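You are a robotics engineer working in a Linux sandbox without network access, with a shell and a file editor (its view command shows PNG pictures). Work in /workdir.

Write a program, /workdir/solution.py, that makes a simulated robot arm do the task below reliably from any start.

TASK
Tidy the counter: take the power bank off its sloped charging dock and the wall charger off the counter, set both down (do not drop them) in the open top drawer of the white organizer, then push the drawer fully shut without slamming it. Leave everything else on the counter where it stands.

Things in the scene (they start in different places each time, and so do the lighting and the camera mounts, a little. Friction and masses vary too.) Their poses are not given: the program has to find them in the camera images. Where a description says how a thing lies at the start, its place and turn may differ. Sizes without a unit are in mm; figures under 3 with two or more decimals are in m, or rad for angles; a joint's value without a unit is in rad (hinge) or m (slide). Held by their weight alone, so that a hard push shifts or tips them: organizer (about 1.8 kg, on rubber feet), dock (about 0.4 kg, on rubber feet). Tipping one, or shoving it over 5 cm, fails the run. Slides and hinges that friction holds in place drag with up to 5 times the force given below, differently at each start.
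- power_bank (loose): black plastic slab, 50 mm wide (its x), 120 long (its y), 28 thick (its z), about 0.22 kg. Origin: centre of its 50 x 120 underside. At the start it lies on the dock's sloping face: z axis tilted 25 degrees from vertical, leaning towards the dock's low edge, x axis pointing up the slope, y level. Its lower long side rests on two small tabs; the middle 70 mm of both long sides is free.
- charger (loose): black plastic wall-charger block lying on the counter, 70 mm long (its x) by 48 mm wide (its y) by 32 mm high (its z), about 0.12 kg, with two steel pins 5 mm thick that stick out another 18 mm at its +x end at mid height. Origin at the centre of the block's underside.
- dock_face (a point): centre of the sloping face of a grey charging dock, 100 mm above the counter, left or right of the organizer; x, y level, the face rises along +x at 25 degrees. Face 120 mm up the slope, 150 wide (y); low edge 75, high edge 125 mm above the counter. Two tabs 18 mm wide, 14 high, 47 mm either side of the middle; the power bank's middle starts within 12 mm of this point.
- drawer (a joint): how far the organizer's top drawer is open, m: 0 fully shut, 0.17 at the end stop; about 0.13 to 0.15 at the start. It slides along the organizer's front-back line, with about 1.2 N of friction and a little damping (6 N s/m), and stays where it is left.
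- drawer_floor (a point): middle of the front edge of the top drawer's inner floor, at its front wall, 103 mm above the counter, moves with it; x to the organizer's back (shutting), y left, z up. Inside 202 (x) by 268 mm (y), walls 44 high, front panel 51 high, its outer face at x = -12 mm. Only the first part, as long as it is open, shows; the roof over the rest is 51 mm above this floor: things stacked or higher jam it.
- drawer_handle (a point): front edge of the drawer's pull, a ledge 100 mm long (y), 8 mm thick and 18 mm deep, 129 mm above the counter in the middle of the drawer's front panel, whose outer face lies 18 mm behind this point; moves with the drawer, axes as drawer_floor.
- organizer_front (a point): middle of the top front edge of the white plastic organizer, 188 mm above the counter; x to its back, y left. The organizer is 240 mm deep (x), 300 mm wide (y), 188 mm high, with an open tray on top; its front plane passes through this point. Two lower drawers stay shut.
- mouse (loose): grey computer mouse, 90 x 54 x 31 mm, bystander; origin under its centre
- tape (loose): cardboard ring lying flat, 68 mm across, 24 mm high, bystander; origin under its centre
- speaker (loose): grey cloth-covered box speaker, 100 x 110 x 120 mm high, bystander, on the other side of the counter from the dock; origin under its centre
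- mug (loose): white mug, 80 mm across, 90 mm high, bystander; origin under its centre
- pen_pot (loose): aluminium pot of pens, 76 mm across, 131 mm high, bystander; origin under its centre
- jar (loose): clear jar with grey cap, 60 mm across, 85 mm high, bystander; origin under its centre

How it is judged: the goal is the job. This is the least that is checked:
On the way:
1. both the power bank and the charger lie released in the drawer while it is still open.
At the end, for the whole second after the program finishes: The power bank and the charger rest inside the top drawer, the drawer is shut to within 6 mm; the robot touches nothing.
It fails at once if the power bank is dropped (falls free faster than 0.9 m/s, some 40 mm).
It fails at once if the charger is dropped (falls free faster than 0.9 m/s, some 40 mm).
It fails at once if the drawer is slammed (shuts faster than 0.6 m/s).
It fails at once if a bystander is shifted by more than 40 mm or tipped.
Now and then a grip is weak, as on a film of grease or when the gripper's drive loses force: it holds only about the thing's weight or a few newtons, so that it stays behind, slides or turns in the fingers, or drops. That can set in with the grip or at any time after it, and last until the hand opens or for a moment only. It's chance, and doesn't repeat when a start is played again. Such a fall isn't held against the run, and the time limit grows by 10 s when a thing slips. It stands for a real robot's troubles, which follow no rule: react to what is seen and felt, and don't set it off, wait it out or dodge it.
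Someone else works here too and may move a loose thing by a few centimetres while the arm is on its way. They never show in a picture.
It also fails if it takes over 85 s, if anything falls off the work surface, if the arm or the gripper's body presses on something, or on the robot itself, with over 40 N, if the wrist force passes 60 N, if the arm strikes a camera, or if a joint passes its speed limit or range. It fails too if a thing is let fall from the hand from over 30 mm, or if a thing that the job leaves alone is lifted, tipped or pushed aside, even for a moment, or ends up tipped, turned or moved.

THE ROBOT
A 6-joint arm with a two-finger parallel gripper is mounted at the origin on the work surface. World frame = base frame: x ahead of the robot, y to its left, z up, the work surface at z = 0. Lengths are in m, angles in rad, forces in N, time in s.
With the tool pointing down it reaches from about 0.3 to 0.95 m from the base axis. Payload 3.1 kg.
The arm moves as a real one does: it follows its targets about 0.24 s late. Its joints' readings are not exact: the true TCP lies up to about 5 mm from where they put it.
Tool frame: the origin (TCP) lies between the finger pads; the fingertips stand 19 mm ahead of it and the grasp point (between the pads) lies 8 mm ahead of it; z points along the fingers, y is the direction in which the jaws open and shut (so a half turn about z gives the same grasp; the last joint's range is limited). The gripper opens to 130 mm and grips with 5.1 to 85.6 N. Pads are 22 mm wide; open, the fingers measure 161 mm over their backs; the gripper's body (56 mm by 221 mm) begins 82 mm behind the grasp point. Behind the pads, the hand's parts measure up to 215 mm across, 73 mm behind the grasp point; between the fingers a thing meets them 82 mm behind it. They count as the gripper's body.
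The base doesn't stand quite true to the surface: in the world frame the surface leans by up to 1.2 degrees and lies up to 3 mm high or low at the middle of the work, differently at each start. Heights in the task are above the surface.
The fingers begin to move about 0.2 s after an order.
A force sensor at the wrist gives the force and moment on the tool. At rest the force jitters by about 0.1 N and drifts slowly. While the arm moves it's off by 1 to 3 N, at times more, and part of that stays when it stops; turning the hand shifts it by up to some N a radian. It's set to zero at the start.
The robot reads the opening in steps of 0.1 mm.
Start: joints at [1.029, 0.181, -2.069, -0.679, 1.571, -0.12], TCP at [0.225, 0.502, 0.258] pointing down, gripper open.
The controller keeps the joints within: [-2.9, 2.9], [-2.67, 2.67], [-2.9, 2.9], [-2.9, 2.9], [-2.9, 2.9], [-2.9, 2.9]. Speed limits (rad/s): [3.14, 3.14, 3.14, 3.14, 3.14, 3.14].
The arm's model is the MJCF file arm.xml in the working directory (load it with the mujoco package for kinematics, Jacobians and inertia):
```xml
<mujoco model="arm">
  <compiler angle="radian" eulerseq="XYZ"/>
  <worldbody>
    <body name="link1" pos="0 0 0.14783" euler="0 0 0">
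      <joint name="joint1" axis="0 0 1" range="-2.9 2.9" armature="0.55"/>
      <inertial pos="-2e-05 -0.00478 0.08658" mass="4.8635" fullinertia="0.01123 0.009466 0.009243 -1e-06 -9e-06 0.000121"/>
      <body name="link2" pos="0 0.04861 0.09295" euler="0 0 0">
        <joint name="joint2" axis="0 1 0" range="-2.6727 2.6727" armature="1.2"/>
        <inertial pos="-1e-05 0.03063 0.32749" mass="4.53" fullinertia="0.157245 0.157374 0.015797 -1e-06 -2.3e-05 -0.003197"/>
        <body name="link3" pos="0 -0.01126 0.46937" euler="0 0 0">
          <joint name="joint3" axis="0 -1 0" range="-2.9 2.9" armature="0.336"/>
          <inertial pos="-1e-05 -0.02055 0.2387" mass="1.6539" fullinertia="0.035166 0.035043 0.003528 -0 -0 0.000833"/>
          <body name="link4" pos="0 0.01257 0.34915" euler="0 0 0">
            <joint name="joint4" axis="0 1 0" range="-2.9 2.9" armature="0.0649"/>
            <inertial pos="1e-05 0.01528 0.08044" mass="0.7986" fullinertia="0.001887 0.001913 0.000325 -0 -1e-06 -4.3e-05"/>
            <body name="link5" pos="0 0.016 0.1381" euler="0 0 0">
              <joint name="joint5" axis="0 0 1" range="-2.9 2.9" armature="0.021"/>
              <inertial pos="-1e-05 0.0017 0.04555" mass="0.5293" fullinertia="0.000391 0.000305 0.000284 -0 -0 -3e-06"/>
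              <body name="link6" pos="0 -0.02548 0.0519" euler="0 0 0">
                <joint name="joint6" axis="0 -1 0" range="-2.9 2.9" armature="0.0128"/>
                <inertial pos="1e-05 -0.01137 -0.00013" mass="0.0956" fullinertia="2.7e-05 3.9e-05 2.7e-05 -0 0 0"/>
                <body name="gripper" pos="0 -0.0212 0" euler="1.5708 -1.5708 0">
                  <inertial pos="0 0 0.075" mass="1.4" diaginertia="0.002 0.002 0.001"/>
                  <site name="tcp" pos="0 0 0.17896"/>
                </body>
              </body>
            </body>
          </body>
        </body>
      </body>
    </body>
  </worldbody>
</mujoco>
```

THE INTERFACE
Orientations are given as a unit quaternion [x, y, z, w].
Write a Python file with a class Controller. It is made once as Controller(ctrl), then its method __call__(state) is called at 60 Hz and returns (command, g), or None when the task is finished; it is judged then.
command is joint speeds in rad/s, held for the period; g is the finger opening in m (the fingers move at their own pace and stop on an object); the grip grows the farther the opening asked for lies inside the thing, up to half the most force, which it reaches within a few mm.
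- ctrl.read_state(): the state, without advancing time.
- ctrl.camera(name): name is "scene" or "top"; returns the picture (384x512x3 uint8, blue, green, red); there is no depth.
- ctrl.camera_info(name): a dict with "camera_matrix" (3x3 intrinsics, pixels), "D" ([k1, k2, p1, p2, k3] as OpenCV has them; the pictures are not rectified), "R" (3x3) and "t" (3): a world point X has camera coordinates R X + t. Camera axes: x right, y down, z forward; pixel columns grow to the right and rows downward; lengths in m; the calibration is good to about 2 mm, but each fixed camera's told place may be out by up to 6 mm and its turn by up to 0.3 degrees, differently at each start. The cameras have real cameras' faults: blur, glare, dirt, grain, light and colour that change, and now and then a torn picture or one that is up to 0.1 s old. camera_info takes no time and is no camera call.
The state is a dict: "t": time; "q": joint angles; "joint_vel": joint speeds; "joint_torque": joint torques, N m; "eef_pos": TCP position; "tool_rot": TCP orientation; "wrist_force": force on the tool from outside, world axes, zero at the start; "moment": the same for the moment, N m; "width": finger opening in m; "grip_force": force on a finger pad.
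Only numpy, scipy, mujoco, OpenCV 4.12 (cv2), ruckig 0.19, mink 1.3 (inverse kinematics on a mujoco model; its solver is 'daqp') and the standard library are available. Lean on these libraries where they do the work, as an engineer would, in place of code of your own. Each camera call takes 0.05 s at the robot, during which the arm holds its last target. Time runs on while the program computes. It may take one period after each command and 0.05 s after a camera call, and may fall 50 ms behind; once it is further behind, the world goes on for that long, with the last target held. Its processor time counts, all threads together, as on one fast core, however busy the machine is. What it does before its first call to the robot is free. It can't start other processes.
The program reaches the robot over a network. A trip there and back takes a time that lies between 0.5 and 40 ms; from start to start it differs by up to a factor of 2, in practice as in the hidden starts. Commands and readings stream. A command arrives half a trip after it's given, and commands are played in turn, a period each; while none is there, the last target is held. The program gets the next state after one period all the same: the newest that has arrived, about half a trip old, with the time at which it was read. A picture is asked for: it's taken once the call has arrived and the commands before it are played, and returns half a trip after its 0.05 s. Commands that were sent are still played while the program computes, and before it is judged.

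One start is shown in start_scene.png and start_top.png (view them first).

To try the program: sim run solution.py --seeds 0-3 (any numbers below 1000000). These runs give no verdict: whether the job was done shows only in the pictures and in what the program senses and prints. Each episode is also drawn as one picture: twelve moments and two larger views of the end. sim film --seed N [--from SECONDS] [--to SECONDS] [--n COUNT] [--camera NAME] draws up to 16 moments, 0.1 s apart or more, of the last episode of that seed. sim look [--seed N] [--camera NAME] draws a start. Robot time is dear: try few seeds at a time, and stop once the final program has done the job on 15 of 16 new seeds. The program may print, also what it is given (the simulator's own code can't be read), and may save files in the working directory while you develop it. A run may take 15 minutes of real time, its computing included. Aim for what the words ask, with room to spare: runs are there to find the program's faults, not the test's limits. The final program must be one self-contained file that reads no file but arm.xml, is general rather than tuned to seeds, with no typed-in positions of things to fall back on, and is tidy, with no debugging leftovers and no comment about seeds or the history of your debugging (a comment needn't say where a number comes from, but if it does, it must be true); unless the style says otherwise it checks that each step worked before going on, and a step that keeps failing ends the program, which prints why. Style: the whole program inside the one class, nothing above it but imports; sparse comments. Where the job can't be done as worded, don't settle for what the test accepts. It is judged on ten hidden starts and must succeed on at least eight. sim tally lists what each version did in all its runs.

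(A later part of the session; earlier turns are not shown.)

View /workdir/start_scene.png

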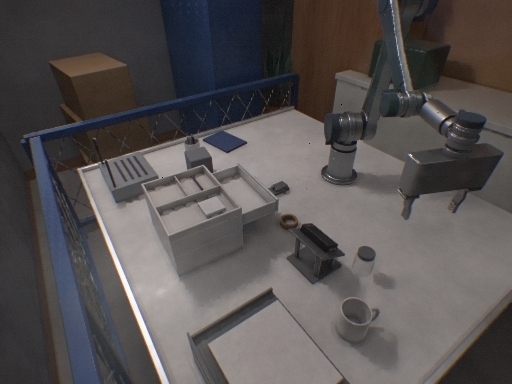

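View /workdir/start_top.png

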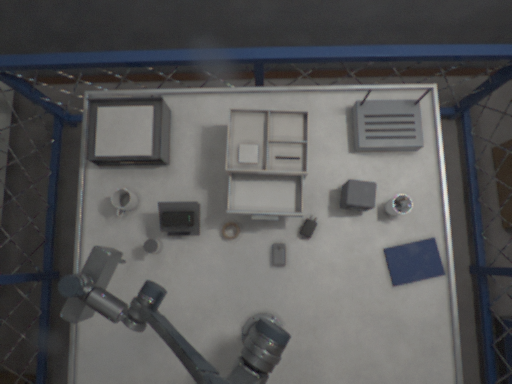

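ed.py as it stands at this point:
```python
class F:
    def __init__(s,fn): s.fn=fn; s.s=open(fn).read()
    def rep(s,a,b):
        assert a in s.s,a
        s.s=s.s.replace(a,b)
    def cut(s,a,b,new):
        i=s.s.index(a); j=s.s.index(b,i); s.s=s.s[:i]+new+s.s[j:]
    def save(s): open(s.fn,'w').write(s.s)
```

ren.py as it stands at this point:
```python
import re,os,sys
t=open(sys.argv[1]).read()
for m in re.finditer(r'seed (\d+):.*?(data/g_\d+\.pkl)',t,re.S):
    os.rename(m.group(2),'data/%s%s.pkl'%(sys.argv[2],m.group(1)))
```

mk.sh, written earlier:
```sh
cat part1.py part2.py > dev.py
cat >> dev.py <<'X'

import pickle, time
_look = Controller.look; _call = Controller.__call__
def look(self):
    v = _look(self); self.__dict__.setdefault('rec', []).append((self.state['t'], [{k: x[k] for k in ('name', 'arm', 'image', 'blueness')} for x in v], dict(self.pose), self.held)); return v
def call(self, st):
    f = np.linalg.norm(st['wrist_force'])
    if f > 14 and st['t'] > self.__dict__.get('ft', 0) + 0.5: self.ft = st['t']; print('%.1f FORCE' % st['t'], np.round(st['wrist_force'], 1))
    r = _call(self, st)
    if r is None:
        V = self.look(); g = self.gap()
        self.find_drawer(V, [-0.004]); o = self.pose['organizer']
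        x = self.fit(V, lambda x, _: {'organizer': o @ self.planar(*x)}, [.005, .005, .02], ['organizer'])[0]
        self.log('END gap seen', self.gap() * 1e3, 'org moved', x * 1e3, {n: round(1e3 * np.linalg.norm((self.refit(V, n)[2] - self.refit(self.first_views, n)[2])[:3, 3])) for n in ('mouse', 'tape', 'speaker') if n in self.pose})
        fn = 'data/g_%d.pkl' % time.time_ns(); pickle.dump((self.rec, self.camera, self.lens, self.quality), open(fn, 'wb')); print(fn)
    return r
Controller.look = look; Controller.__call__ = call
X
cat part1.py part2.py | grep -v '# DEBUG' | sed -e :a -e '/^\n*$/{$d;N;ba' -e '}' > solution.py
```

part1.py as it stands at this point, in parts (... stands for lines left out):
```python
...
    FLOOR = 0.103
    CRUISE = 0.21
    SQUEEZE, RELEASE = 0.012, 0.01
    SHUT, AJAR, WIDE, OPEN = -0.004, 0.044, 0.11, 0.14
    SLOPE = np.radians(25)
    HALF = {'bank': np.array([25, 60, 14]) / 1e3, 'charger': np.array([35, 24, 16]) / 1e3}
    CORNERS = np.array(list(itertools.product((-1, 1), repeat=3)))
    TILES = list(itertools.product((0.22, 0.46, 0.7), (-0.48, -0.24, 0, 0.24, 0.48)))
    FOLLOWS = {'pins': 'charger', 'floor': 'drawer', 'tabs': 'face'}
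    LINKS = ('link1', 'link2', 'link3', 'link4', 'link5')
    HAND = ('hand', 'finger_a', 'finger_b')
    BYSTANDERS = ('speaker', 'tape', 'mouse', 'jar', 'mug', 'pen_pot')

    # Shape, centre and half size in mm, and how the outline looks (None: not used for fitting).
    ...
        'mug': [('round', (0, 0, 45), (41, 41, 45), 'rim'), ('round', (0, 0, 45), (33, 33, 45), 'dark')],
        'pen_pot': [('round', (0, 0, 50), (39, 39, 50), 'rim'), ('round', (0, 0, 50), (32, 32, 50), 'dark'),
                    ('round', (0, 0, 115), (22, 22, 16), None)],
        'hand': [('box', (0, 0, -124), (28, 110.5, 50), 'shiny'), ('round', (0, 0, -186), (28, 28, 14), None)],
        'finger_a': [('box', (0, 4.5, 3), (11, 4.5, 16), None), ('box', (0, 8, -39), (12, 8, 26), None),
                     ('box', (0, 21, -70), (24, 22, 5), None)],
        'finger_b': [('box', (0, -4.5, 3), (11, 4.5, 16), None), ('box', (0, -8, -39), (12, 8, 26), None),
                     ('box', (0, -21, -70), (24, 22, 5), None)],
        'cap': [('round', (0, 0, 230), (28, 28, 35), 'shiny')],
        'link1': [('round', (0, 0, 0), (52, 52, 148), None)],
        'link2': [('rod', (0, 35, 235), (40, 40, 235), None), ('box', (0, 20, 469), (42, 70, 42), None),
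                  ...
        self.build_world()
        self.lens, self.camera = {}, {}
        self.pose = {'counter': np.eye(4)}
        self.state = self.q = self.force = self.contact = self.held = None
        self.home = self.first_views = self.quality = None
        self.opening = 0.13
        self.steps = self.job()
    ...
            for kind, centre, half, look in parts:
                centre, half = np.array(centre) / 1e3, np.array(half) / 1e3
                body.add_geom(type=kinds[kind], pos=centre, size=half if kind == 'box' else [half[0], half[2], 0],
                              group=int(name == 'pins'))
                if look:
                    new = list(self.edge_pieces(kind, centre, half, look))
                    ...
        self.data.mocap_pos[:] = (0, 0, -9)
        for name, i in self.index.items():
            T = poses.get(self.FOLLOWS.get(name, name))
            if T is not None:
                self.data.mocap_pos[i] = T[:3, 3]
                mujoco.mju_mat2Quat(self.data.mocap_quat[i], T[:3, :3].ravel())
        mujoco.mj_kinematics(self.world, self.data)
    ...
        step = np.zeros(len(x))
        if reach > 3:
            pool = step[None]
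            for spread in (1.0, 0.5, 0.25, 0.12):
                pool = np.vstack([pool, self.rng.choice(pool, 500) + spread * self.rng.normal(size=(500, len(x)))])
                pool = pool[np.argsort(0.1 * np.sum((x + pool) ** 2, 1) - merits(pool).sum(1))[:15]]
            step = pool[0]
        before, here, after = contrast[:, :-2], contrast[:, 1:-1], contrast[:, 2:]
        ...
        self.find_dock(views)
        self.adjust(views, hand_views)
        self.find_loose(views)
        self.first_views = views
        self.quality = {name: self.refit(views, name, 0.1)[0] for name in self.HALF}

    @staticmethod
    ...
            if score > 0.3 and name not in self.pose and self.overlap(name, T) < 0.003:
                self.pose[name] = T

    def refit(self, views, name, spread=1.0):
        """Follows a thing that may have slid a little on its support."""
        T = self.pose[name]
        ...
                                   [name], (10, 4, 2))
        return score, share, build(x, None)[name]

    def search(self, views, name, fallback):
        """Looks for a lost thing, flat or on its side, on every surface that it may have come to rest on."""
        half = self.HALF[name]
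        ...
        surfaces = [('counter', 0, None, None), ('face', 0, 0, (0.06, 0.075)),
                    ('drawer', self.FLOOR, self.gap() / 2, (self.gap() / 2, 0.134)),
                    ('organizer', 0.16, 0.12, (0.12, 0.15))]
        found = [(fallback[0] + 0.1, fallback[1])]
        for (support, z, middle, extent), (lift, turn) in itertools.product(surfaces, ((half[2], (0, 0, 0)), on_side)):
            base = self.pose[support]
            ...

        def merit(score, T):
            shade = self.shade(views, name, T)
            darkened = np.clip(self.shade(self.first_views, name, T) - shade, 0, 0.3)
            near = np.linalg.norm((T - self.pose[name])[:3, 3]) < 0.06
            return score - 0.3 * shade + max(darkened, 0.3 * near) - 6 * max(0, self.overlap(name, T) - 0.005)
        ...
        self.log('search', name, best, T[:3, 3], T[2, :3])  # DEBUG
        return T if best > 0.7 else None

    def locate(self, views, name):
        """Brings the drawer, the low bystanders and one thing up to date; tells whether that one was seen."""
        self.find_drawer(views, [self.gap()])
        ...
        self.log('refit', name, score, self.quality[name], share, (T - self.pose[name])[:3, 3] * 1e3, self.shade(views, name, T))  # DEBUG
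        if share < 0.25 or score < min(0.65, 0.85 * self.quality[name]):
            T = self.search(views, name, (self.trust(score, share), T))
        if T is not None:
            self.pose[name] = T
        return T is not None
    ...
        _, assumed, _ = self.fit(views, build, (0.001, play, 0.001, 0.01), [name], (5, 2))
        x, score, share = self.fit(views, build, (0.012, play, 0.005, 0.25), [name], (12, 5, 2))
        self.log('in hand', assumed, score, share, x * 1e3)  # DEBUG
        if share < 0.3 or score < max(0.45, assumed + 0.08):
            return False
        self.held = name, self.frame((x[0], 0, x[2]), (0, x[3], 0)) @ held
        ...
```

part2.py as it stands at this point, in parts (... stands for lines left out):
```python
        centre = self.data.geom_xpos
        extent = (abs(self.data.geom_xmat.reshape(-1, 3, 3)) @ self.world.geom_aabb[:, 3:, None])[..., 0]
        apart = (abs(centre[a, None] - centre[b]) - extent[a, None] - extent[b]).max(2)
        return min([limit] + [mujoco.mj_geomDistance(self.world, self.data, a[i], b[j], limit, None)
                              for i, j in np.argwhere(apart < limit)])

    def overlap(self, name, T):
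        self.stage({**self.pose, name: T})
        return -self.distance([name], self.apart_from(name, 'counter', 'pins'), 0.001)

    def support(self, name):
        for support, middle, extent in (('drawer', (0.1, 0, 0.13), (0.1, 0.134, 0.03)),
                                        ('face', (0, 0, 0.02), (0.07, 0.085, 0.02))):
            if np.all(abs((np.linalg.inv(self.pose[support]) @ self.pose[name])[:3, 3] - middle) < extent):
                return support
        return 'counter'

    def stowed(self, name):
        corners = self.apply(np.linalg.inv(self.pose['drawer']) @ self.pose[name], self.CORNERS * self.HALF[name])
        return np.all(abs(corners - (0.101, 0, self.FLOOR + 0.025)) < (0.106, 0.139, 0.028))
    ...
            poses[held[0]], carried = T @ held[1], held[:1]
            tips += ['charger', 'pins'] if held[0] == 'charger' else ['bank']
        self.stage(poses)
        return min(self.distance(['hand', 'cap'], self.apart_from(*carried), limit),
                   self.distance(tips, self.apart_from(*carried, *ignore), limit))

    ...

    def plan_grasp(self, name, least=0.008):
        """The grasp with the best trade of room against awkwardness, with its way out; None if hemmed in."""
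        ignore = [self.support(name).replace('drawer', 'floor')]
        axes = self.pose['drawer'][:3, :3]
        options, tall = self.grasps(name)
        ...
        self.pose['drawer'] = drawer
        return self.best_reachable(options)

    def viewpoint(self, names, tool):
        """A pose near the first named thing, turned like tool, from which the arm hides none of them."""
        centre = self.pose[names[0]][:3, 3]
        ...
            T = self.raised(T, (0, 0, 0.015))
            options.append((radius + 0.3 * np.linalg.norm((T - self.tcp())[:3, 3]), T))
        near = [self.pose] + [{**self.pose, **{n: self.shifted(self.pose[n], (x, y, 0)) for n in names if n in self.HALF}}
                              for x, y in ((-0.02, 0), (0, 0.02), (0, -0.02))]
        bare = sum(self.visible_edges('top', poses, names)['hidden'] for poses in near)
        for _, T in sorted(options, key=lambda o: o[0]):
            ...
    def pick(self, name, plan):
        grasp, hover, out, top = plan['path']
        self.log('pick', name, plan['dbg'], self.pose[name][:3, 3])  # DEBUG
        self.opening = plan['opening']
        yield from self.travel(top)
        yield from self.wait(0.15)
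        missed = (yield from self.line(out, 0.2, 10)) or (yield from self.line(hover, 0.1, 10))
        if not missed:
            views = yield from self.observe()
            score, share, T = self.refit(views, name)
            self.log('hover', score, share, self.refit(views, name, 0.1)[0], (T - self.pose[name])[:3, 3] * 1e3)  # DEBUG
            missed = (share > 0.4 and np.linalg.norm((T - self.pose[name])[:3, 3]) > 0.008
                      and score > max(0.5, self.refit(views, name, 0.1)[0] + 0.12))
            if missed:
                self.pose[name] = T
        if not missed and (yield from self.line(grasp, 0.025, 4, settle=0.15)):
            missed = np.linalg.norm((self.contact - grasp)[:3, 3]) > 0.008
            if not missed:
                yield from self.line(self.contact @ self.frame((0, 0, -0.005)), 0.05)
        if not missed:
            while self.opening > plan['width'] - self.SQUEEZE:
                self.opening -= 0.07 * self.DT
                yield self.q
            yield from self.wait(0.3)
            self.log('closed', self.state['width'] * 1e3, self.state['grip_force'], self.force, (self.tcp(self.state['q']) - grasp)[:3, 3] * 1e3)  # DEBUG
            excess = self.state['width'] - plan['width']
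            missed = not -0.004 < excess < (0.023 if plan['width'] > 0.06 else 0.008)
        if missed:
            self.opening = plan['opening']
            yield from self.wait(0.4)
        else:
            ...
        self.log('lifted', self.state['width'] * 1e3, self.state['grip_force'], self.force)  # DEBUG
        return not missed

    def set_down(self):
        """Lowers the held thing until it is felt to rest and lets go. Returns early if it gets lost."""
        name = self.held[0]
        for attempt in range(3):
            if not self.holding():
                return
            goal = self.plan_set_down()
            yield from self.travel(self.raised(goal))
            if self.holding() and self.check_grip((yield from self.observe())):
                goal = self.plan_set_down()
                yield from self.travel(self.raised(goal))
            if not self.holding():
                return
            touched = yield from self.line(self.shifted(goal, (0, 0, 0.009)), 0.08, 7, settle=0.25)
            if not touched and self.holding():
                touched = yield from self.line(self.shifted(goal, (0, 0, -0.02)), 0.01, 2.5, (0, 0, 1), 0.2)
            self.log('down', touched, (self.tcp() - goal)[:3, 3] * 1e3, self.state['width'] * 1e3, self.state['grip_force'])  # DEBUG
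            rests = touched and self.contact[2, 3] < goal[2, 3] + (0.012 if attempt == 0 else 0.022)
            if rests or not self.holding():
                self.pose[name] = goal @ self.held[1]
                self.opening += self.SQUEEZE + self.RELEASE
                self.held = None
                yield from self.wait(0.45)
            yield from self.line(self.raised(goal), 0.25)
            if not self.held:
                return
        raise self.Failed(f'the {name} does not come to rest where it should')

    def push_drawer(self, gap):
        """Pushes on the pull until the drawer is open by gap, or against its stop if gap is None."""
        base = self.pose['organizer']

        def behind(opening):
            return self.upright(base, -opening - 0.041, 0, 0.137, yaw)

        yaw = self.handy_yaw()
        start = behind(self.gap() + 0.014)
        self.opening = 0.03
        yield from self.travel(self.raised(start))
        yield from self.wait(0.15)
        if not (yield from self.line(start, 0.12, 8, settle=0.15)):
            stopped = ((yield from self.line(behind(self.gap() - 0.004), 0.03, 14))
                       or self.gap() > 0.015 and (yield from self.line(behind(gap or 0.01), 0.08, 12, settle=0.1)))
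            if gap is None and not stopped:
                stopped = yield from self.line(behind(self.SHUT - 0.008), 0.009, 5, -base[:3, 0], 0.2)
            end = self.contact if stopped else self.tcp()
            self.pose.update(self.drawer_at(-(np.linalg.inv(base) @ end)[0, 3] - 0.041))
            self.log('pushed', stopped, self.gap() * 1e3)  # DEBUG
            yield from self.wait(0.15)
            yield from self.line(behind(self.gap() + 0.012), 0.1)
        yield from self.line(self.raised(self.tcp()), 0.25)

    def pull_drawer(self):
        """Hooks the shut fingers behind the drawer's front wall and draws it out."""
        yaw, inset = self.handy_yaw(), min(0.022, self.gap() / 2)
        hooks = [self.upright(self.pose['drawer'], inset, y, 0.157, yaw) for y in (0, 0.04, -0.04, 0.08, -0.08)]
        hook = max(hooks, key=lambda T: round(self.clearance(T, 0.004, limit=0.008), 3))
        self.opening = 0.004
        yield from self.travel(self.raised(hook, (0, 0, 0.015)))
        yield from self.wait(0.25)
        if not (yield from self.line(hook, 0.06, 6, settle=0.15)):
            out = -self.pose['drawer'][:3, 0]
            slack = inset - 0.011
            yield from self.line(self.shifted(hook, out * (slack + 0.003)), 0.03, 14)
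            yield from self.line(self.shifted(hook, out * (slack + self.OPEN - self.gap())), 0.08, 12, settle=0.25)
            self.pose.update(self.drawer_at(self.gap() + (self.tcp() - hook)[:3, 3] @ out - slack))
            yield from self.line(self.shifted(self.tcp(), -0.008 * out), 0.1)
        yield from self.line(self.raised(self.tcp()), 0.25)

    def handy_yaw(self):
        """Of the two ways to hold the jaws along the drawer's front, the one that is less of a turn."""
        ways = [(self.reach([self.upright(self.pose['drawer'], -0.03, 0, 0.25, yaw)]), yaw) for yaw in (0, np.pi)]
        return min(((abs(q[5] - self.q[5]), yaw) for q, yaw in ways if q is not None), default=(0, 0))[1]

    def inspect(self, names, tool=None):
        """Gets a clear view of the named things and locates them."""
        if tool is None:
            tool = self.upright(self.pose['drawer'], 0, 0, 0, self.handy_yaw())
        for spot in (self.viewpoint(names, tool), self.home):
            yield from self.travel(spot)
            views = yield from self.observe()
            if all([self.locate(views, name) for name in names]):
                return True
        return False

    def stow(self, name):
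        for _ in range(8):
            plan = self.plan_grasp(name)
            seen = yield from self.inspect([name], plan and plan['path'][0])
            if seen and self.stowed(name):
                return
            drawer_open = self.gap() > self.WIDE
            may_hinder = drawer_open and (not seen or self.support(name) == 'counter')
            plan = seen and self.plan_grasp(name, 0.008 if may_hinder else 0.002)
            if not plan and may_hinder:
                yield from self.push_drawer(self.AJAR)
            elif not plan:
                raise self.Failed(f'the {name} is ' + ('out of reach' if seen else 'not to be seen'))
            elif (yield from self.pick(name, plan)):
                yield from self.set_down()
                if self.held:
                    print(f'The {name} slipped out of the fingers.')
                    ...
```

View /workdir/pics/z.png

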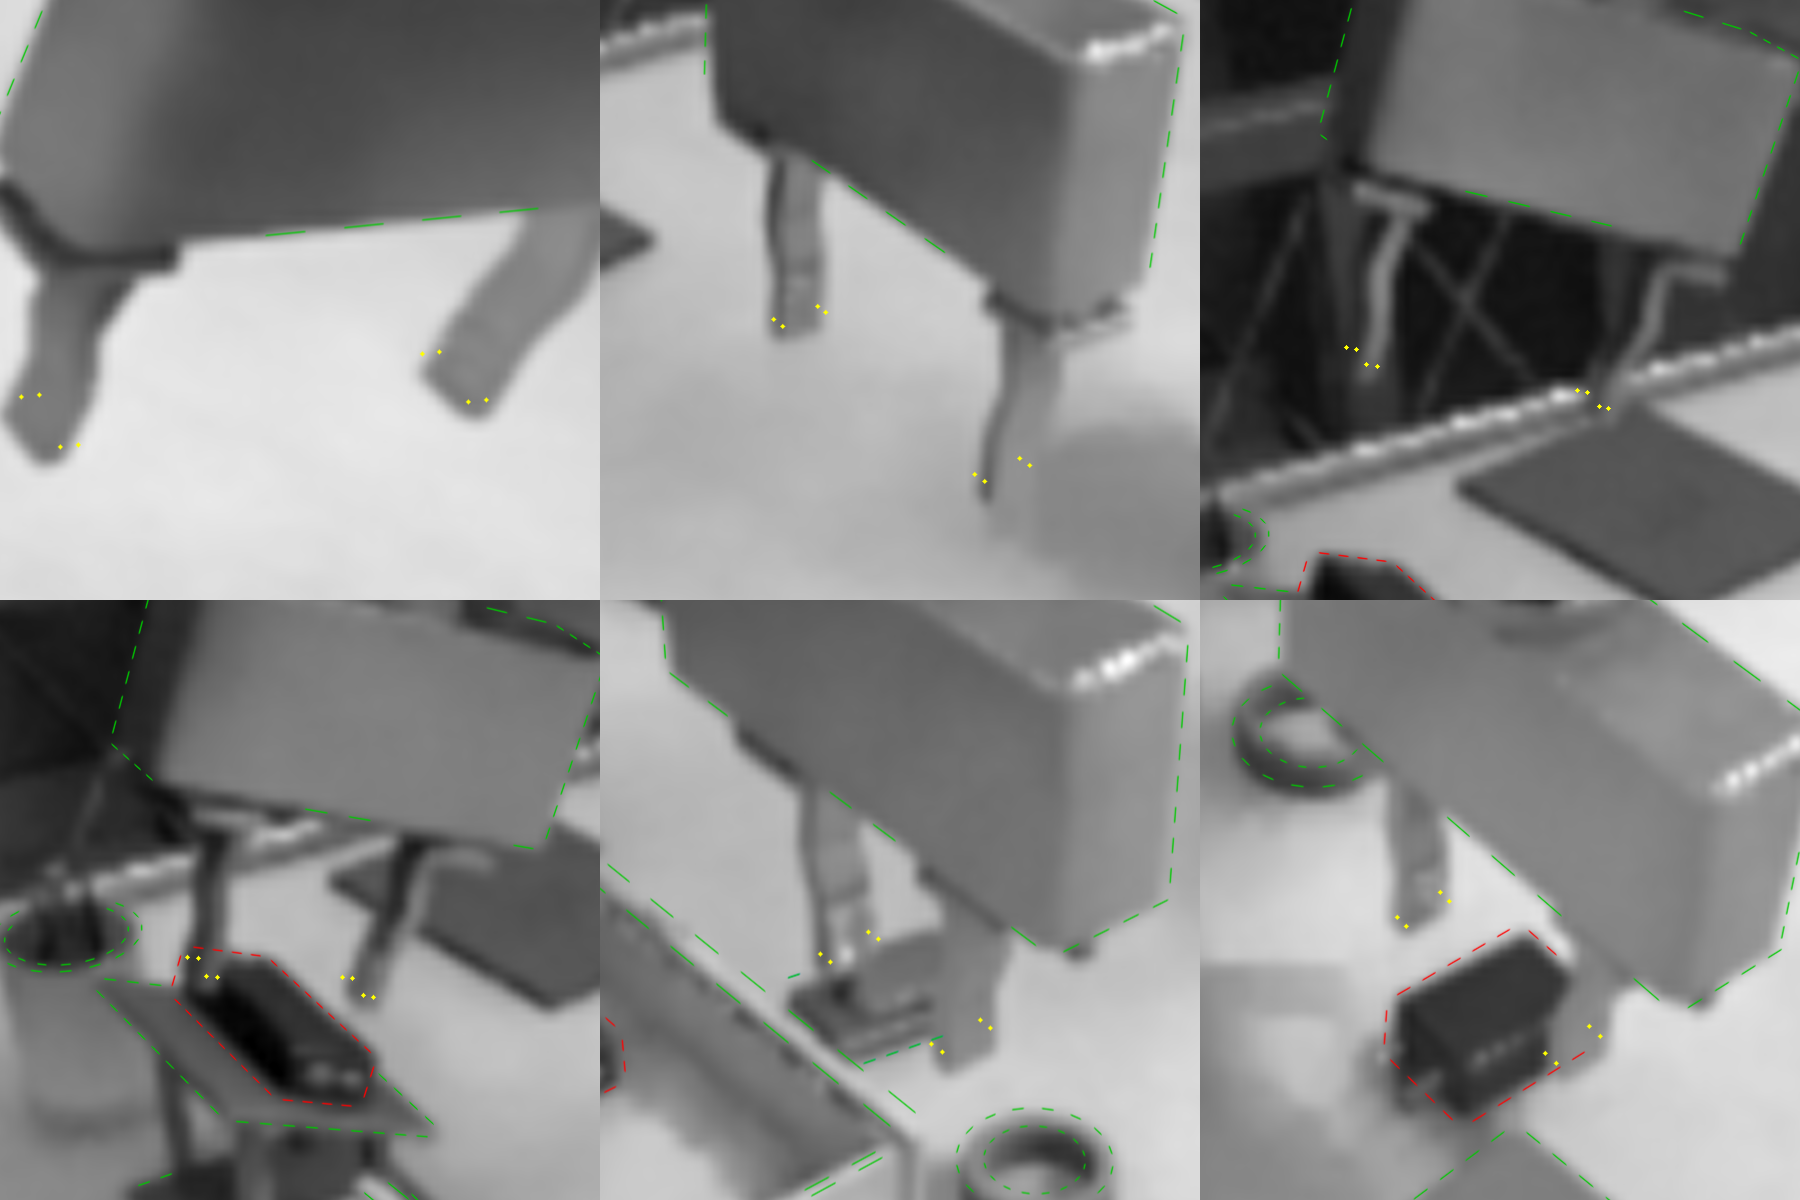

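```bash
cd /workdir; python - <<'E'
from ed import F
f=F('part1.py')
f.rep("(0, 0, -124), (28, 110.5, 50), 'shiny'), ('round', (0, 0, -186), (28, 28, 14), None)],","(0, 0, -130), (28, 110.5, 49), 'shiny'), ('round', (0, 0, -192), (28, 28, 14), None)],\n        'palm': [('box', (0, 0, -78), (28, 110.5, 4), None)],")
f.rep("(0, 0, 230), (28, 28, 35)","(0, 0, 236), (28, 28, 35)")
f.rep("group=int(name == 'pins')","group=int(name in ('pins', 'palm', 'like_mouse', 'like_jar'))")
f.rep("'tabs': 'face'}","'tabs': 'face', 'palm': 'hand'}")
f.rep("    HAND = ('hand', 'finger_a', 'finger_b')\n","")
f.rep("SHUT, AJAR, WIDE, OPEN = -0.004, 0.044","AJAR, WIDE, OPEN = 0.046")
f.cut("            for spread in (1.0, 0.5","                pool = pool[np.argsort","""            for spread, part in ((1.0, 1.0), (1.0, 0.4), (0.3, 1.0), (1.0, 0.3), (0.3, 0.5), (0.1, 1.0)):
                change = spread * self.rng.normal(size=(500, len(x))) * (self.rng.random((500, len(x))) < part)
                pool = np.vstack([pool, self.rng.choice(pool, 500) + change])
""")
f.rep("""        self.first_views = views
        self.quality = {name: self.refit(views, name, 0.1)[0] for name in self.HALF}""","""        self.first_views, self.first_pose = views, dict(self.pose)
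        self.quality = {name: self.refit(views, name, False)[0] for name in self.HALF}""")
f.rep("self.first_views = self.quality = None","self.first_views = self.first_pose = self.quality = None")
f.cut("    def refit(","    def search",'''    def refit(self, views, name, wide):
        """Fits a thing anew where it was, or within a few centimetres on the same support."""
        T = self.pose[name]
        pivot = T @ self.frame((0.06 * (name == 'organizer'), 0, 0))
        if name in self.HALF:
            pivot[:3, :3] = self.pose[self.support(name)][:3, :3]
        group = {'organizer': ['organizer', 'drawer'], 'dock': ['dock', 'face']}.get(name, [name])
        local = {n: np.linalg.inv(pivot) @ self.pose[n] for n in group}

        def build(x, _):
            poses = {n: pivot @ self.planar(*x[:3]) @ local[n] for n in group}
            if name == 'organizer':
                poses['drawer'] = poses['drawer'] @ self.frame((x[3], 0, 0))
            return poses
        sigma = np.array([0.018, 0.018, 0.05, 0.01] if name == 'organizer' else [0.018, 0.018, 0.15])
        x, score, share = self.fit(self.channel(views, name), build, sigma * (1 if wide else 0.08), group,
                                   (16, 4, 2) if wide else (2, 2))
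        return score, share, build(x, None)

    def follow(self, views):
        """Brings all that shows up to date; returns the names of the things that have been moved."""
        moved = set()
        if self.held:
            views = [{**v, 'arm': {**v['arm'], self.held[0]: v['arm']['hand'] @ self.held[1]}} for v in views]
        for name in ('organizer', 'dock', *self.HALF, *self.BYSTANDERS[:4]):
            if name not in self.pose or self.held and name == self.held[0]:
                continue
            stay, _, _ = self.refit(views, name, False)
            score, share, poses = self.refit(views, name, True)
            change = max(abs((T - self.pose[n]) * (0.1, 0.1, 0.1, 1)).max() for n, T in poses.items())
            least, gain = (0.3, 0.05) if name == 'organizer' else (0.48, 0.13)
            if share > 0.4 and change > 0.003 and score > max(least, stay + gain):
                self.log('moved', name, stay, score, share, [np.round((T - self.pose[n])[:2, 3] * 1e3) for n, T in poses.items()])  # DEBUG
                self.pose.update(poses)
                moved.add(name)
        return moved

''')
f.cut("            darkened = np.clip","\n        best, T =","""            near = np.linalg.norm((T - self.first_pose[name])[:3, 3]) < 0.06
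            darkened = np.clip(self.shade(self.first_views, name, T) - shade + 0.3 * near, 0, 0.3)
            return score - 0.3 * shade + darkened - 6 * max(0, self.overlap(name, T) - 0.005)
""")
f.rep("fallback[0] + 0.1","fallback[0] + 0.03")
f.cut("    def locate(","        if T is not None:\n            self.pose[name] = T",'''    def locate(self, views, name, lost):
        """Finds a thing where it is believed to be, else anywhere; tells whether it was seen."""
        score, share, poses = self.refit(views, name, False)
        T = poses[name]
        self.log('refit', name, score, self.quality[name], share, (T - self.pose[name])[:3, 3] * 1e3, self.shade(views, name, T))  # DEBUG
        if lost or share < 0.25 or score < 0.75 * self.quality[name]:
            T = self.search(views, name, (self.trust(score, share), T))
''')
f.rep("score < max(0.45, assumed + 0.08):","score < max(0.45, assumed + 0.12) or np.all(abs(x) < (0.004, 1, 0.004, 0.12)):")
f.save()

f=F('part2.py')
f.rep("""        return min([limit] + [mujoco.mj_geomDistance(self.world, self.data, a[i], b[j], limit, None)
                              for i, j in np.argwhere(apart < limit)])
""","""        return min([limit] + [mujoco.mj_geomDistance(self.world, self.data, a[i], b[j], limit, None)
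                              or max(self.face_gap(a[i], b[j]), self.face_gap(b[j], a[i]))
                              for i, j in np.argwhere(apart < limit)])

    def face_gap(self, a, b):
        \"\"\"Stands in for mj_geomDistance where that gives exactly zero, as it can for parallel faces.\"\"\"
        A, B = self.data.geom_xmat[[a, b]].reshape(2, 3, 3)
        offset, half = self.data.geom_xpos[b] - self.data.geom_xpos[a], self.world.geom_aabb[:, 3:]
        return (abs(offset @ A) - half[a] - abs(A.T @ B) @ half[b]).max()
""")
f.rep("self.distance(['hand', 'cap'], self.apart_from(*carried)","self.distance(['hand', 'palm', 'cap'], self.apart_from(*carried)")
f.rep("self.apart_from(name, 'counter', 'pins'), 0.001)","self.apart_from(name, 'counter', 'pins', 'like_mouse', 'like_jar'), 0.001)")
f.cut("        if not missed:\n            views = yield from self.observe()","        if not missed:\n            while","""        if not missed:
            views = yield from self.observe()
            moved = self.follow(views)
            score, share, _ = self.refit(views, name, False)
            self.log('hover', score, share)  # DEBUG
            missed = (np.linalg.norm((self.pose[name] - aimed) * (0.03, 0.03, 0.03, 1)) > 0.007
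                      or share > 0.6 and score < 0.25
                      or moved and self.clearance(grasp, self.opening, None, [name, self.beneath(name)]) < 0.002)
        if not missed and (yield from self.line(grasp, 0.025, 4, settle=0.15)):
            missed = np.linalg.norm((self.contact - grasp)[:3, 3]) > 0.008
            if not missed:
                yield from self.line(self.contact @ self.frame((0, 0, -0.007)), 0.05)
""")
f.rep("        self.opening = plan['opening']\n        yield from self.travel(top)","        aimed, self.opening = self.pose[name], plan['opening']\n        yield from self.travel(top)")
f.rep("ignore = [self.support(name).replace('drawer', 'floor')]","ignore = [self.beneath(name)]")
f.rep("    def stowed(","    def beneath(self, name):\n        return self.support(name).replace('drawer', 'floor')\n\n    def stowed(")
f.cut("    def set_down(","    def handy_yaw",'''    def set_down(self):
        """Lowers the held thing until it is felt to rest and lets go; False if it was lost on the way."""
        name = self.held[0]
        for attempt in range(3):
            if not self.holding():
                return False
            goal = self.plan_set_down()
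            yield from self.travel(self.raised(goal))
            if not self.holding():
                return False
            views = yield from self.observe()
            if self.check_grip(views) | bool(self.follow(views)):
                goal = self.plan_set_down()
                yield from self.travel(self.raised(goal))
                yield from self.wait(0.25)
            speed = 0.8 * (self.raised(goal) - goal)[2, 3]
            touched = self.holding() and (yield from self.line(self.shifted(goal, (0, 0, 0.008)), speed, 7, settle=0.25))
            if not touched and self.holding():
                touched = yield from self.line(self.shifted(goal, (0, 0, -0.02)), 0.01, 2.5, (0, 0, 1), 0.2)
            self.log('down', touched, (self.tcp() - goal)[2, 3] * 1e3, self.state['width'] * 1e3, self.state['grip_force'])  # DEBUG
            if touched and self.contact[2, 3] < goal[2, 3] + (0.012 if attempt == 0 else 0.022):
                self.pose[name], self.held = goal @ self.held[1], None
                self.opening += self.SQUEEZE + self.RELEASE
                yield from self.wait(0.45)
            yield from self.line(self.raised(goal), 0.25)
            if not self.held:
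                return True
        raise self.Failed(f'the {name} does not come to rest where it should')

    def slide_drawer(self, gap):
        inside = [name for name in self.HALF if self.support(name) == 'drawer']
        shift = self.pose['drawer'][:3, 0] * (self.gap() - gap)
        self.pose.update({name: self.shifted(self.pose[name], shift) for name in ['drawer'] + inside})

    def come_down(self, aim, speed):
        """Goes above aim(), looks once more and comes down; False if something was in the way."""
        yield from self.travel(self.raised(aim(), (0, 0, 0.015)))
        if 'organizer' in self.follow((yield from self.observe())):
            yield from self.travel(self.raised(aim(), (0, 0, 0.015)))
            yield from self.wait(0.25)
        return not (yield from self.line(aim(), speed, 7, settle=0.15))

    def push_drawer(self, gap):
        """Pushes on the pull until the drawer is open by gap; tells whether it met a stop."""
        def behind(opening):
            return self.upright(self.pose['organizer'], -opening - 0.041, 0, 0.137, yaw)

        yaw, stopped = self.handy_yaw(), False
        self.opening = 0.03
        if (yield from self.come_down(lambda: behind(self.gap() + 0.014), 0.1)):
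            stopped = yield from self.line(behind(max(self.gap() - 0.002, 0.006)), 0.03, 14)
            if not stopped and self.gap() > 0.012:
                stopped = yield from self.line(behind(max(gap, 0.008)), 0.08, 12, settle=0.2)
            if not stopped and gap == 0:
                stopped = yield from self.line(behind(-0.012), 0.008, 7, -self.pose['organizer'][:3, 0], 0.2)
            end = self.contact if stopped else self.tcp()
            self.slide_drawer(-(np.linalg.inv(self.pose['organizer']) @ end)[0, 3] - 0.041)
            self.log('pushed', stopped, self.gap() * 1e3)  # DEBUG
            yield from self.line(behind(self.gap() + 0.012), 0.1)
        yield from self.line(self.raised(self.tcp()), 0.25)
        return stopped

    def pull_drawer(self):
        """Hooks the shut fingers behind the drawer's front wall and draws it out."""
        def hook():
            spots = [self.upright(self.pose['drawer'], 0.022, y, 0.158, yaw) for y in (0, 0.04, -0.04, 0.08, -0.08)]
            return max(spots, key=lambda T: round(self.clearance(T, 0.004, limit=0.008), 3))

        yaw, self.opening = self.handy_yaw(), 0.004
        for _ in range(3):
            if (yield from self.come_down(hook, 0.06)):
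                start, out, slack = self.tcp(), -self.pose['drawer'][:3, 0], 0.011
                if not (yield from self.line(self.shifted(start, out * (slack + 0.002)), 0.03, 14)):
                    yield from self.line(self.shifted(start, out * (slack + self.OPEN - self.gap())), 0.08, 12, settle=0.2)
                self.slide_drawer(self.gap() + (self.tcp() - start)[:3, 3] @ out - slack)
                yield from self.line(self.shifted(self.tcp(), -0.006 * out), 0.1)
            yield from self.line(self.raised(self.tcp(), (0, 0, 0.015)), 0.25)
            views = yield from self.observe()
            self.follow(views)
            self.find_drawer(views, [self.gap(), *np.arange(0.04, 0.17, 0.02)])
            self.log('pulled', self.gap() * 1e3)  # DEBUG
            if self.gap() > self.WIDE:
                return
        raise self.Failed('the drawer does not open again')

    def shut_drawer(self):
        for _ in range(3):
            stopped = yield from self.push_drawer(0)
            felt = self.pose['drawer']
            yield from self.line(self.shifted(self.tcp(), -0.07 * felt[:3, 0]), 0.25)
            views = yield from self.observe()
            self.follow(views)
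            felt_gap = -(np.linalg.inv(self.pose['organizer']) @ felt)[0, 3]
            self.find_drawer(views, [max(0.0, felt_gap), *np.arange(0.025, 0.17, 0.02)])
            self.log('shut', felt_gap * 1e3, self.gap() * 1e3)  # DEBUG
            if stopped and felt_gap < 0.0045 and self.gap() < 0.009:
                return
        raise self.Failed(f'the drawer sticks {1e3 * self.gap():.0f} mm short of shut')

''')
f.cut("    def inspect(","    def log(",'''    def inspect(self, names, tool=None, lost=False):
        """Gets a clear view of the named things and returns those that were not found."""
        if tool is None:
            tool = self.upright(self.pose['drawer'], 0, 0, 0, self.handy_yaw())
        for spot in (self.viewpoint(names, tool, 0.06 if lost else 0.02), self.home):
            yield from self.travel(spot)
            views = yield from self.observe()
            self.follow(views)
            names = [name for name in names if not self.locate(views, name, lost)]
            if not names:
                break
        return names

    def stow(self, name, known):
        """Takes a thing to the drawer. If the open drawer is in the way, it is pushed in for the while."""
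        lost = False
        for _ in range(8):
            seen = True
            if not known:
                plan = None if lost else self.plan_grasp(name)
                seen = not (yield from self.inspect([name], plan and plan['path'][0], lost))
            known = lost = False
            if seen and self.stowed(name):
                return
            drawer_open = self.gap() > self.WIDE
            may_hinder = drawer_open and (not seen or self.support(name) == 'counter')
            plan = seen and self.plan_grasp(name, 0.008 if may_hinder else 0.002)
            if not plan and may_hinder:
                yield from self.push_drawer(self.AJAR)
            elif not plan:
                raise self.Failed(f'the {name} is ' + ('out of reach' if seen else 'not to be seen'))
            elif (yield from self.pick(name, plan)):
                lost = not (yield from self.set_down())
                if lost:
                    print(f'The {name} slipped out of the fingers.')
                    self.pose[name] = self.shifted(self.pose[name], (self.last_held - self.pose[name][:3, 3]) * (1, 1, 0))
                    self.held, self.opening = None, plan['opening']
                elif self.stowed(name):
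                    return
                else:
                    known = True
                    if not drawer_open:
                        yield from self.pull_drawer()
        raise self.Failed(f'the {name} could not be put into the drawer')

    def job(self):
        self.home = self.tcp()
        views = self.look()
        yield from self.travel(self.upright(np.eye(4), 0.39, 0, 0.25))
        self.survey(views, (yield from self.observe()))
        self.log('survey', self.gap(), self.quality, self.dbg3, [n for n in self.BYSTANDERS if n not in self.pose])  # DEBUG
        # Held lengthwise, the charger needs the room of the empty drawer.
        plan = self.plan_grasp('charger')
        left = ['charger', 'bank'] if plan and plan['width'] > 0.06 else ['bank', 'charger']
        for attempt in range(3):
            for name in left:
                yield from self.stow(name, attempt == 0 and (name == left[0] or not plan))
            unseen = yield from self.inspect(list(self.HALF))
            left = [name for name in self.HALF if name in unseen or not self.stowed(name)]
            if not left:
                yield from self.shut_drawer()
                print('The power bank and the charger are in the drawer, and it is shut.')
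                return
        raise self.Failed(f'the {left[0]} does not lie in the drawer')

''')
f.rep("def viewpoint(self, names, tool)","def viewpoint(self, names, tool, margin)"); f.rep("((-0.02, 0), (0, 0.02), (0, -0.02))","((-margin, 0), (0, margin), (0, -margin))")
f.save()
f=F('part1.py')
f.rep("        try:\n            target","        if self.held and self.holding():\n            self.last_held = np.array(state['eef_pos'])\n        try:\n            target")
f.rep("self.contact = self.held = None","self.contact = self.held = self.last_held = None")
f.save()
f=F('mk.sh')
f.cut("        V = self.look(); g","        fn =","""        V = self.look()
        self.log('END', {n: round(1e3 * np.linalg.norm((self.refit(V, n, True)[2][n] - self.first_pose[n])[:3, 3])) for n in ('organizer', 'dock', 'mouse', 'tape', 'speaker') if n in self.pose and self.refit(V, n, True)[1] > .7})
""")
f.save()
E
sh mk.sh; sim run dev.py --seeds 2-5 | tee r.log; python ren.py r.log r
```

```text
seed 2: ran (82.81 s, 4.31 s of it while the program computed)
  peaks (forces smoothed over 0.04 s; joint_speed as a share of its limit): {'wrist_N': 18.93, 'joint_speed': 0.69}; upsets: ['organizer was moved 19 mm at 44.1 s']
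  printed:
    2.6 survey 0.138 {'bank': (0.74), 'charger': (0.64)} [0.66, 0.66, 0.65, 0.2, 0.2] []
    2.6 pick bank (20.0, 0.0, (0, 0), (24.13), 50) [ 0.494 -0.416  0.101]
    6.9 hover 0.725 1.0
    9.5 closed 49.9 42.65 [0.065 0.382 1.402] [ 0.4   -0.06   0.353]
    10.7 lifted 49.9 42.62 [-0.134  1.182 -1.629]
    10.7 goal 10.36 [-1.     0.    -0.     0.057  0.06   0.13 ]
    12.7 in hand 0.57 0.699 0.867 [ -8.49  -0.72  -5.22 -36.7 ]
    12.7 goal 9.01 [ 0.    -1.    -0.     0.078 -0.078  0.125]
    17.8 contact [-0.31  0.47  3.26] to go [ -0.32   0.39 -22.06]
    17.9 down True 2.36 49.9 42.58
    24.3 pushed False 46.0
    27.0 refit charger 0.612 0.644 1.0 [-1.379  0.204  0.022] -0.913
    27.0 pick charger (20.0, 1.79, (0, 0), (15.01), 48) [ 0.467 -0.225  0.013]
    30.0 hover 0.643 0.5
    32.7 closed 47.95 42.46 [-0.623 -0.122  0.272] [-0.081 -0.069 -0.07 ]
    34.3 lifted 47.95 42.47 [ 0.908 -0.466  0.523]
    34.3 goal 20.0 [ 0.    -1.     0.    -0.156 -0.18   0.029]
    36.0 in hand 0.558 0.628 0.864 [ -3.61   0.3    3.19 -47.67]
    39.1 contact [-0.51  0.3   2.92] to go [ -1.2    1.8  -18.36]
    39.2 down True -1.342 47.95 42.45
    48.0 moved organizer 0.202 0.419 0.926 [array([ 9., 17.]), array([-1., 18.])]
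    48.0 moved bank 0.586 0.724 0.8 [array([-7.,  3.])]
    48.0 pulled 107.03
    54.2 moved bank 0.399 0.719 0.6 [array([32., -5.])]
    54.2 pulled 150.32
    54.2 pick charger (20.0, 0.44, (0, 0), (7.15), 48) [ 0.409 -0.248  0.014]
    57.3 hover 0.645 0.318
    60.1 closed 47.84 42.74 [-0.289  0.136  0.259] [-0.021  0.018 -0.068]
    61.6 lifted 47.84 42.74 [ 0.123 -0.193 -0.579]
    61.6 goal 20.0 [ 0.    -1.     0.     0.074  0.036  0.131]
    63.7 in hand 0.336 0.478 0.818 [-1.41 -0.03  4.59 23.45]
    63.7 goal 20.0 [ 0.    -1.     0.     0.075  0.036  0.136]
    67.2 contact [-0.97  0.1   2.67] to go [ -0.47  -0.52 -22.07]
    67.3 down True 2.37 47.84 42.74
    70.2 refit bank 0.636 0.746 0.833 [-0.788 -1.644 -0.005] -0.874
    70.2 refit charger 0.632 0.644 1.0 [ 2.59  0.37 -0.03] -0.848
    78.3 FORCE [-11.7   1.3  10. ]
    78.3 contact [-7.82  0.62  5.79] to go [ 6.4  -0.7  -0.01]
    78.5 pushed True -5.56
    80.9 shut -5.56 2.45
    The power bank and the charger are in the drawer, and it is shut.
    80.9 END {'organizer': 19, 'dock': 2, 'mouse': 1, 'tape': 1, 'speaker': 0}
    data/g_1799218686918307624.pkl
seed 3: ran (50.42 s, 3.23 s of it while the program computed)
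  peaks (forces smoothed over 0.04 s; joint_speed as a share of its limit): {'wrist_N': 22.97, 'joint_speed': 0.52}; upsets: ['organizer was moved 25 mm at 12.2 s']
  printed:
    2.6 survey 0.127 {'bank': (0.67), 'charger': (0.66)} [0.56, 0.33, 0.32, 0.25, 0.22] []
    2.6 pick bank (17.51, 0.0, (0, 0), (25.26), 50) [0.55  0.257 0.11 ]
    7.0 hover 0.651 0.9
    9.6 closed 49.9 42.61 [0.869 0.037 0.257] [ 0.329 -0.041  0.25 ]
    10.8 lifted 49.9 42.58 [-0.489  0.814 -1.754]
    10.8 goal 6.5 [ 1.    -0.     0.     0.064 -0.066  0.13 ]
    13.8 in hand 0.655 0.682 0.867 [-2.4  -0.32  2.06 34.14]
    13.8 moved organizer 0.123 0.457 0.852 [array([-13.,  22.]), array([-13.,  22.])]
    13.8 goal 6.5 [ 1.    -0.    -0.     0.064 -0.066  0.13 ]
    17.4 contact [-0.86  0.43  2.58] to go [ -0.05   0.23 -19.04]
    17.5 down True -0.665 49.9 42.54
    20.6 refit charger 0.707 0.663 1.0 [ 0.428 -0.495  0.002] -0.8
    20.6 pick charger (19.08, 6.73, (0, 0), (24.22), 48) [ 0.458 -0.032  0.015]
    23.6 hover 0.657 0.818
    26.3 closed 47.74 42.72 [ 0.12  -0.111  0.248] [-0.129 -0.357 -0.069]
    27.9 lifted 47.74 42.72 [ 0.55   0.106 -0.895]
    27.9 goal 10.82 [ 0.    -1.     0.     0.052  0.078  0.132]
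    30.6 in hand 0.455 0.664 0.818 [-6.58e+00  3.00e-02  4.88e+00  9.65e+01]
    30.6 goal 10.82 [ 0.    -1.     0.     0.056  0.078  0.139]
    35.1 contact [-0.89  0.1   3.03] to go [-3.60e-01 -2.00e-02 -2.37e+01]
    35.3 down True 4.0 47.74 42.7
    38.3 refit bank 0.734 0.671 0.967 [ 1.583 -1.032  0.007] -0.816
    38.3 refit charger 0.711 0.663 1.0 [3.33 1.15 0.02] -0.416
    45.9 FORCE [-9.9  2.  10. ]
    46.0 contact [-7.88  1.98  6.33] to go [ 7.83  0.39 -0.26]
    46.1 pushed True -4.16
    48.6 shut -4.16 5.76
    The power bank and the charger are in the drawer, and it is shut.
    48.6 END {'organizer': 25, 'dock': 0, 'tape': 0, 'speaker': 1}
    data/g_1799218648194811192.pkl
seed 4: ran (67.58 s, 3.64 s of it while the program computed)
  peaks (forces smoothed over 0.04 s; joint_speed as a share of its limit): {'wrist_N': 13.51, 'joint_speed': 0.6}
  printed:
    2.6 survey 0.14 {'bank': (0.64), 'charger': (0.71)} [0.56, 0.55, 0.28, 0.28, 0.25] ['pen_pot']
    2.6 pick bank (20.0, 0.0, (0, 0), (24.36), 50) [0.53  0.399 0.112]
    6.9 hover 0.565 0.9
    9.5 closed 49.79 42.79 [-0.642 -0.755  0.09 ] [-0.072 -0.034 -0.126]
    10.7 lifted 49.79 42.79 [-0.13 -1.46 -2.21]
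    10.7 goal 11.22 [ 1.    -0.     0.     0.058 -0.06   0.129]
    12.7 in hand 0.583 0.643 0.9 [-1.1   0.29  0.91 55.1 ]
    15.6 contact [-0.6   0.09  2.57] to go [ -0.31   0.25 -18.71]
    15.8 down True -0.991 49.79 42.78
    18.6 refit charger 0.708 0.712 1.0 [-0.099 -0.136  0.001] -0.641
    18.6 pick charger (20.0, 0.0, (-0.02, 0), (0.63), 48) [ 0.469 -0.058  0.02 ]
    21.9 hover 0.617 0.273
    24.7 closed 47.84 42.65 [-0.278  0.483  0.312] [ 0.059 -0.03   0.03 ]
    26.7 lifted 47.84 42.64 [ 1.371  0.147 -0.035]
    26.7 goal 14.65 [ 0.    -1.     0.     0.07   0.054  0.13 ]
    28.8 in hand 0.376 0.546 0.727 [  8.91  -0.34   1.45 -14.46]
    28.8 goal 15.56 [ 0.    -1.     0.     0.061  0.054  0.131]
    33.2 contact [-0.51 -0.16  2.55] to go [ -0.26  -0.21 -20.91]
    33.3 down True 1.207 47.84 42.64
    36.2 moved charger 0.358 0.559 1.0 [array([-12.,   3.])]
    36.2 moved mouse 0.596 0.731 0.591 [array([-3., -4.])]
    36.2 refit bank 0.623 0.645 1.0 [ 0.781 -0.384 -0.008] -0.567
    36.2 refit charger 0.567 0.712 1.0 [-0.084  0.017  0.001] -0.642
    43.5 FORCE [-11.9  -0.3   9.4]
    44.5 pushed False -12.0
    47.0 shut -12.0 19.6
    53.8 contact [-7.35 -0.75  5.34] to go [ 1.035 -0.552  0.09 ]
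    53.9 pushed True -10.92
    56.4 shut -10.92 19.08
    63.1 contact [-7.05 -0.68  5.15] to go [ 1.044 -0.498  0.093]
    63.3 pushed True -10.91
    65.7 shut -10.91 19.63
    Gave up at 65.7 s: the drawer sticks 20 mm short of shut
    65.7 END {'dock': 1, 'tape': 0, 'speaker': 0}
    data/g_1799218670826589333.pkl
seed 5: ran (47.22 s, 3.23 s of it while the program computed)
  peaks (forces smoothed over 0.04 s; joint_speed as a share of its limit): {'wrist_N': 15.74, 'joint_speed': 0.68}
  printed:
    2.6 survey 0.129 {'bank': (0.71), 'charger': (0.77)} [0.58, 0.3, 0.29, 0.06, 0.04] []
    2.6 pick bank (20.0, 0.0, (0, 0), (24.08), 50) [0.526 0.447 0.118]
    6.9 hover 0.591 0.9
    9.5 closed 49.9 42.65 [-0.061 -0.566  0.596] [ 0.227 -0.069  0.113]
    10.7 lifted 49.9 42.62 [-0.4   0.82 -2.08]
    10.7 goal 6.5 [ 1.    -0.     0.     0.065 -0.066  0.13 ]
    12.6 in hand 0.644 0.68 0.8 [ 0.95 -0.51  2.16 53.18]
    15.3 contact [-0.83 -0.06  2.76] to go [ -0.68   0.54 -21.2 ]
    15.5 down True 1.504 49.9 42.59
    18.5 refit charger 0.769 0.771 1.0 [0.078 0.103 0.001] -0.964
    18.5 pick charger (20.0, 0.0, (0, 0), (1.23), 48) [0.439 0.061 0.017]
    21.4 hover 0.721 0.409
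    24.2 closed 47.95 42.42 [ 0.533 -0.869 -0.087] [-0.07  -0.588 -0.091]
    25.8 lifted 47.84 42.8 [1.204 0.163 0.163]
    25.8 goal 11.58 [ 0.    -1.     0.     0.065  0.072  0.13 ]
    27.9 in hand 0.524 0.651 0.636 [-2.11 -0.96  6.65 -5.4 ]
    27.9 goal 13.03 [-1.     0.     0.     0.065  0.064  0.136]
    32.2 contact [-0.94 -0.51  2.73] to go [ -0.5   -0.17 -21.22]
    32.3 down True 1.524 47.84 42.8
    35.5 refit bank 0.646 0.712 1.0 [ 1.562 -0.093 -0.022] -0.673
    35.5 refit charger 0.668 0.771 1.0 [ 0.853 -0.837 -0.026] -0.698
    42.7 contact [-7.27  0.5   3.07] to go [ 7.31 -0.52  0.05]
    42.7 FORCE [-11.9   0.9   8.4]
    42.8 pushed True -4.67
    45.3 shut -4.67 2.02
    The power bank and the charger are in the drawer, and it is shut.
    45.3 END {'organizer': 0, 'dock': 3, 'mouse': 1, 'tape': 1, 'speaker': 1}
    data/g_1799218643603281326.pkl
seed 2 drawn, picture: /workdir/pics/film_57_2.png
seed 3 drawn, picture: /workdir/pics/film_57_3.png
seed 4 drawn, picture: /workdir/pics/film_57_4.png
seed 5 drawn, picture: /workdir/pics/film_57_5.png
4 run
```

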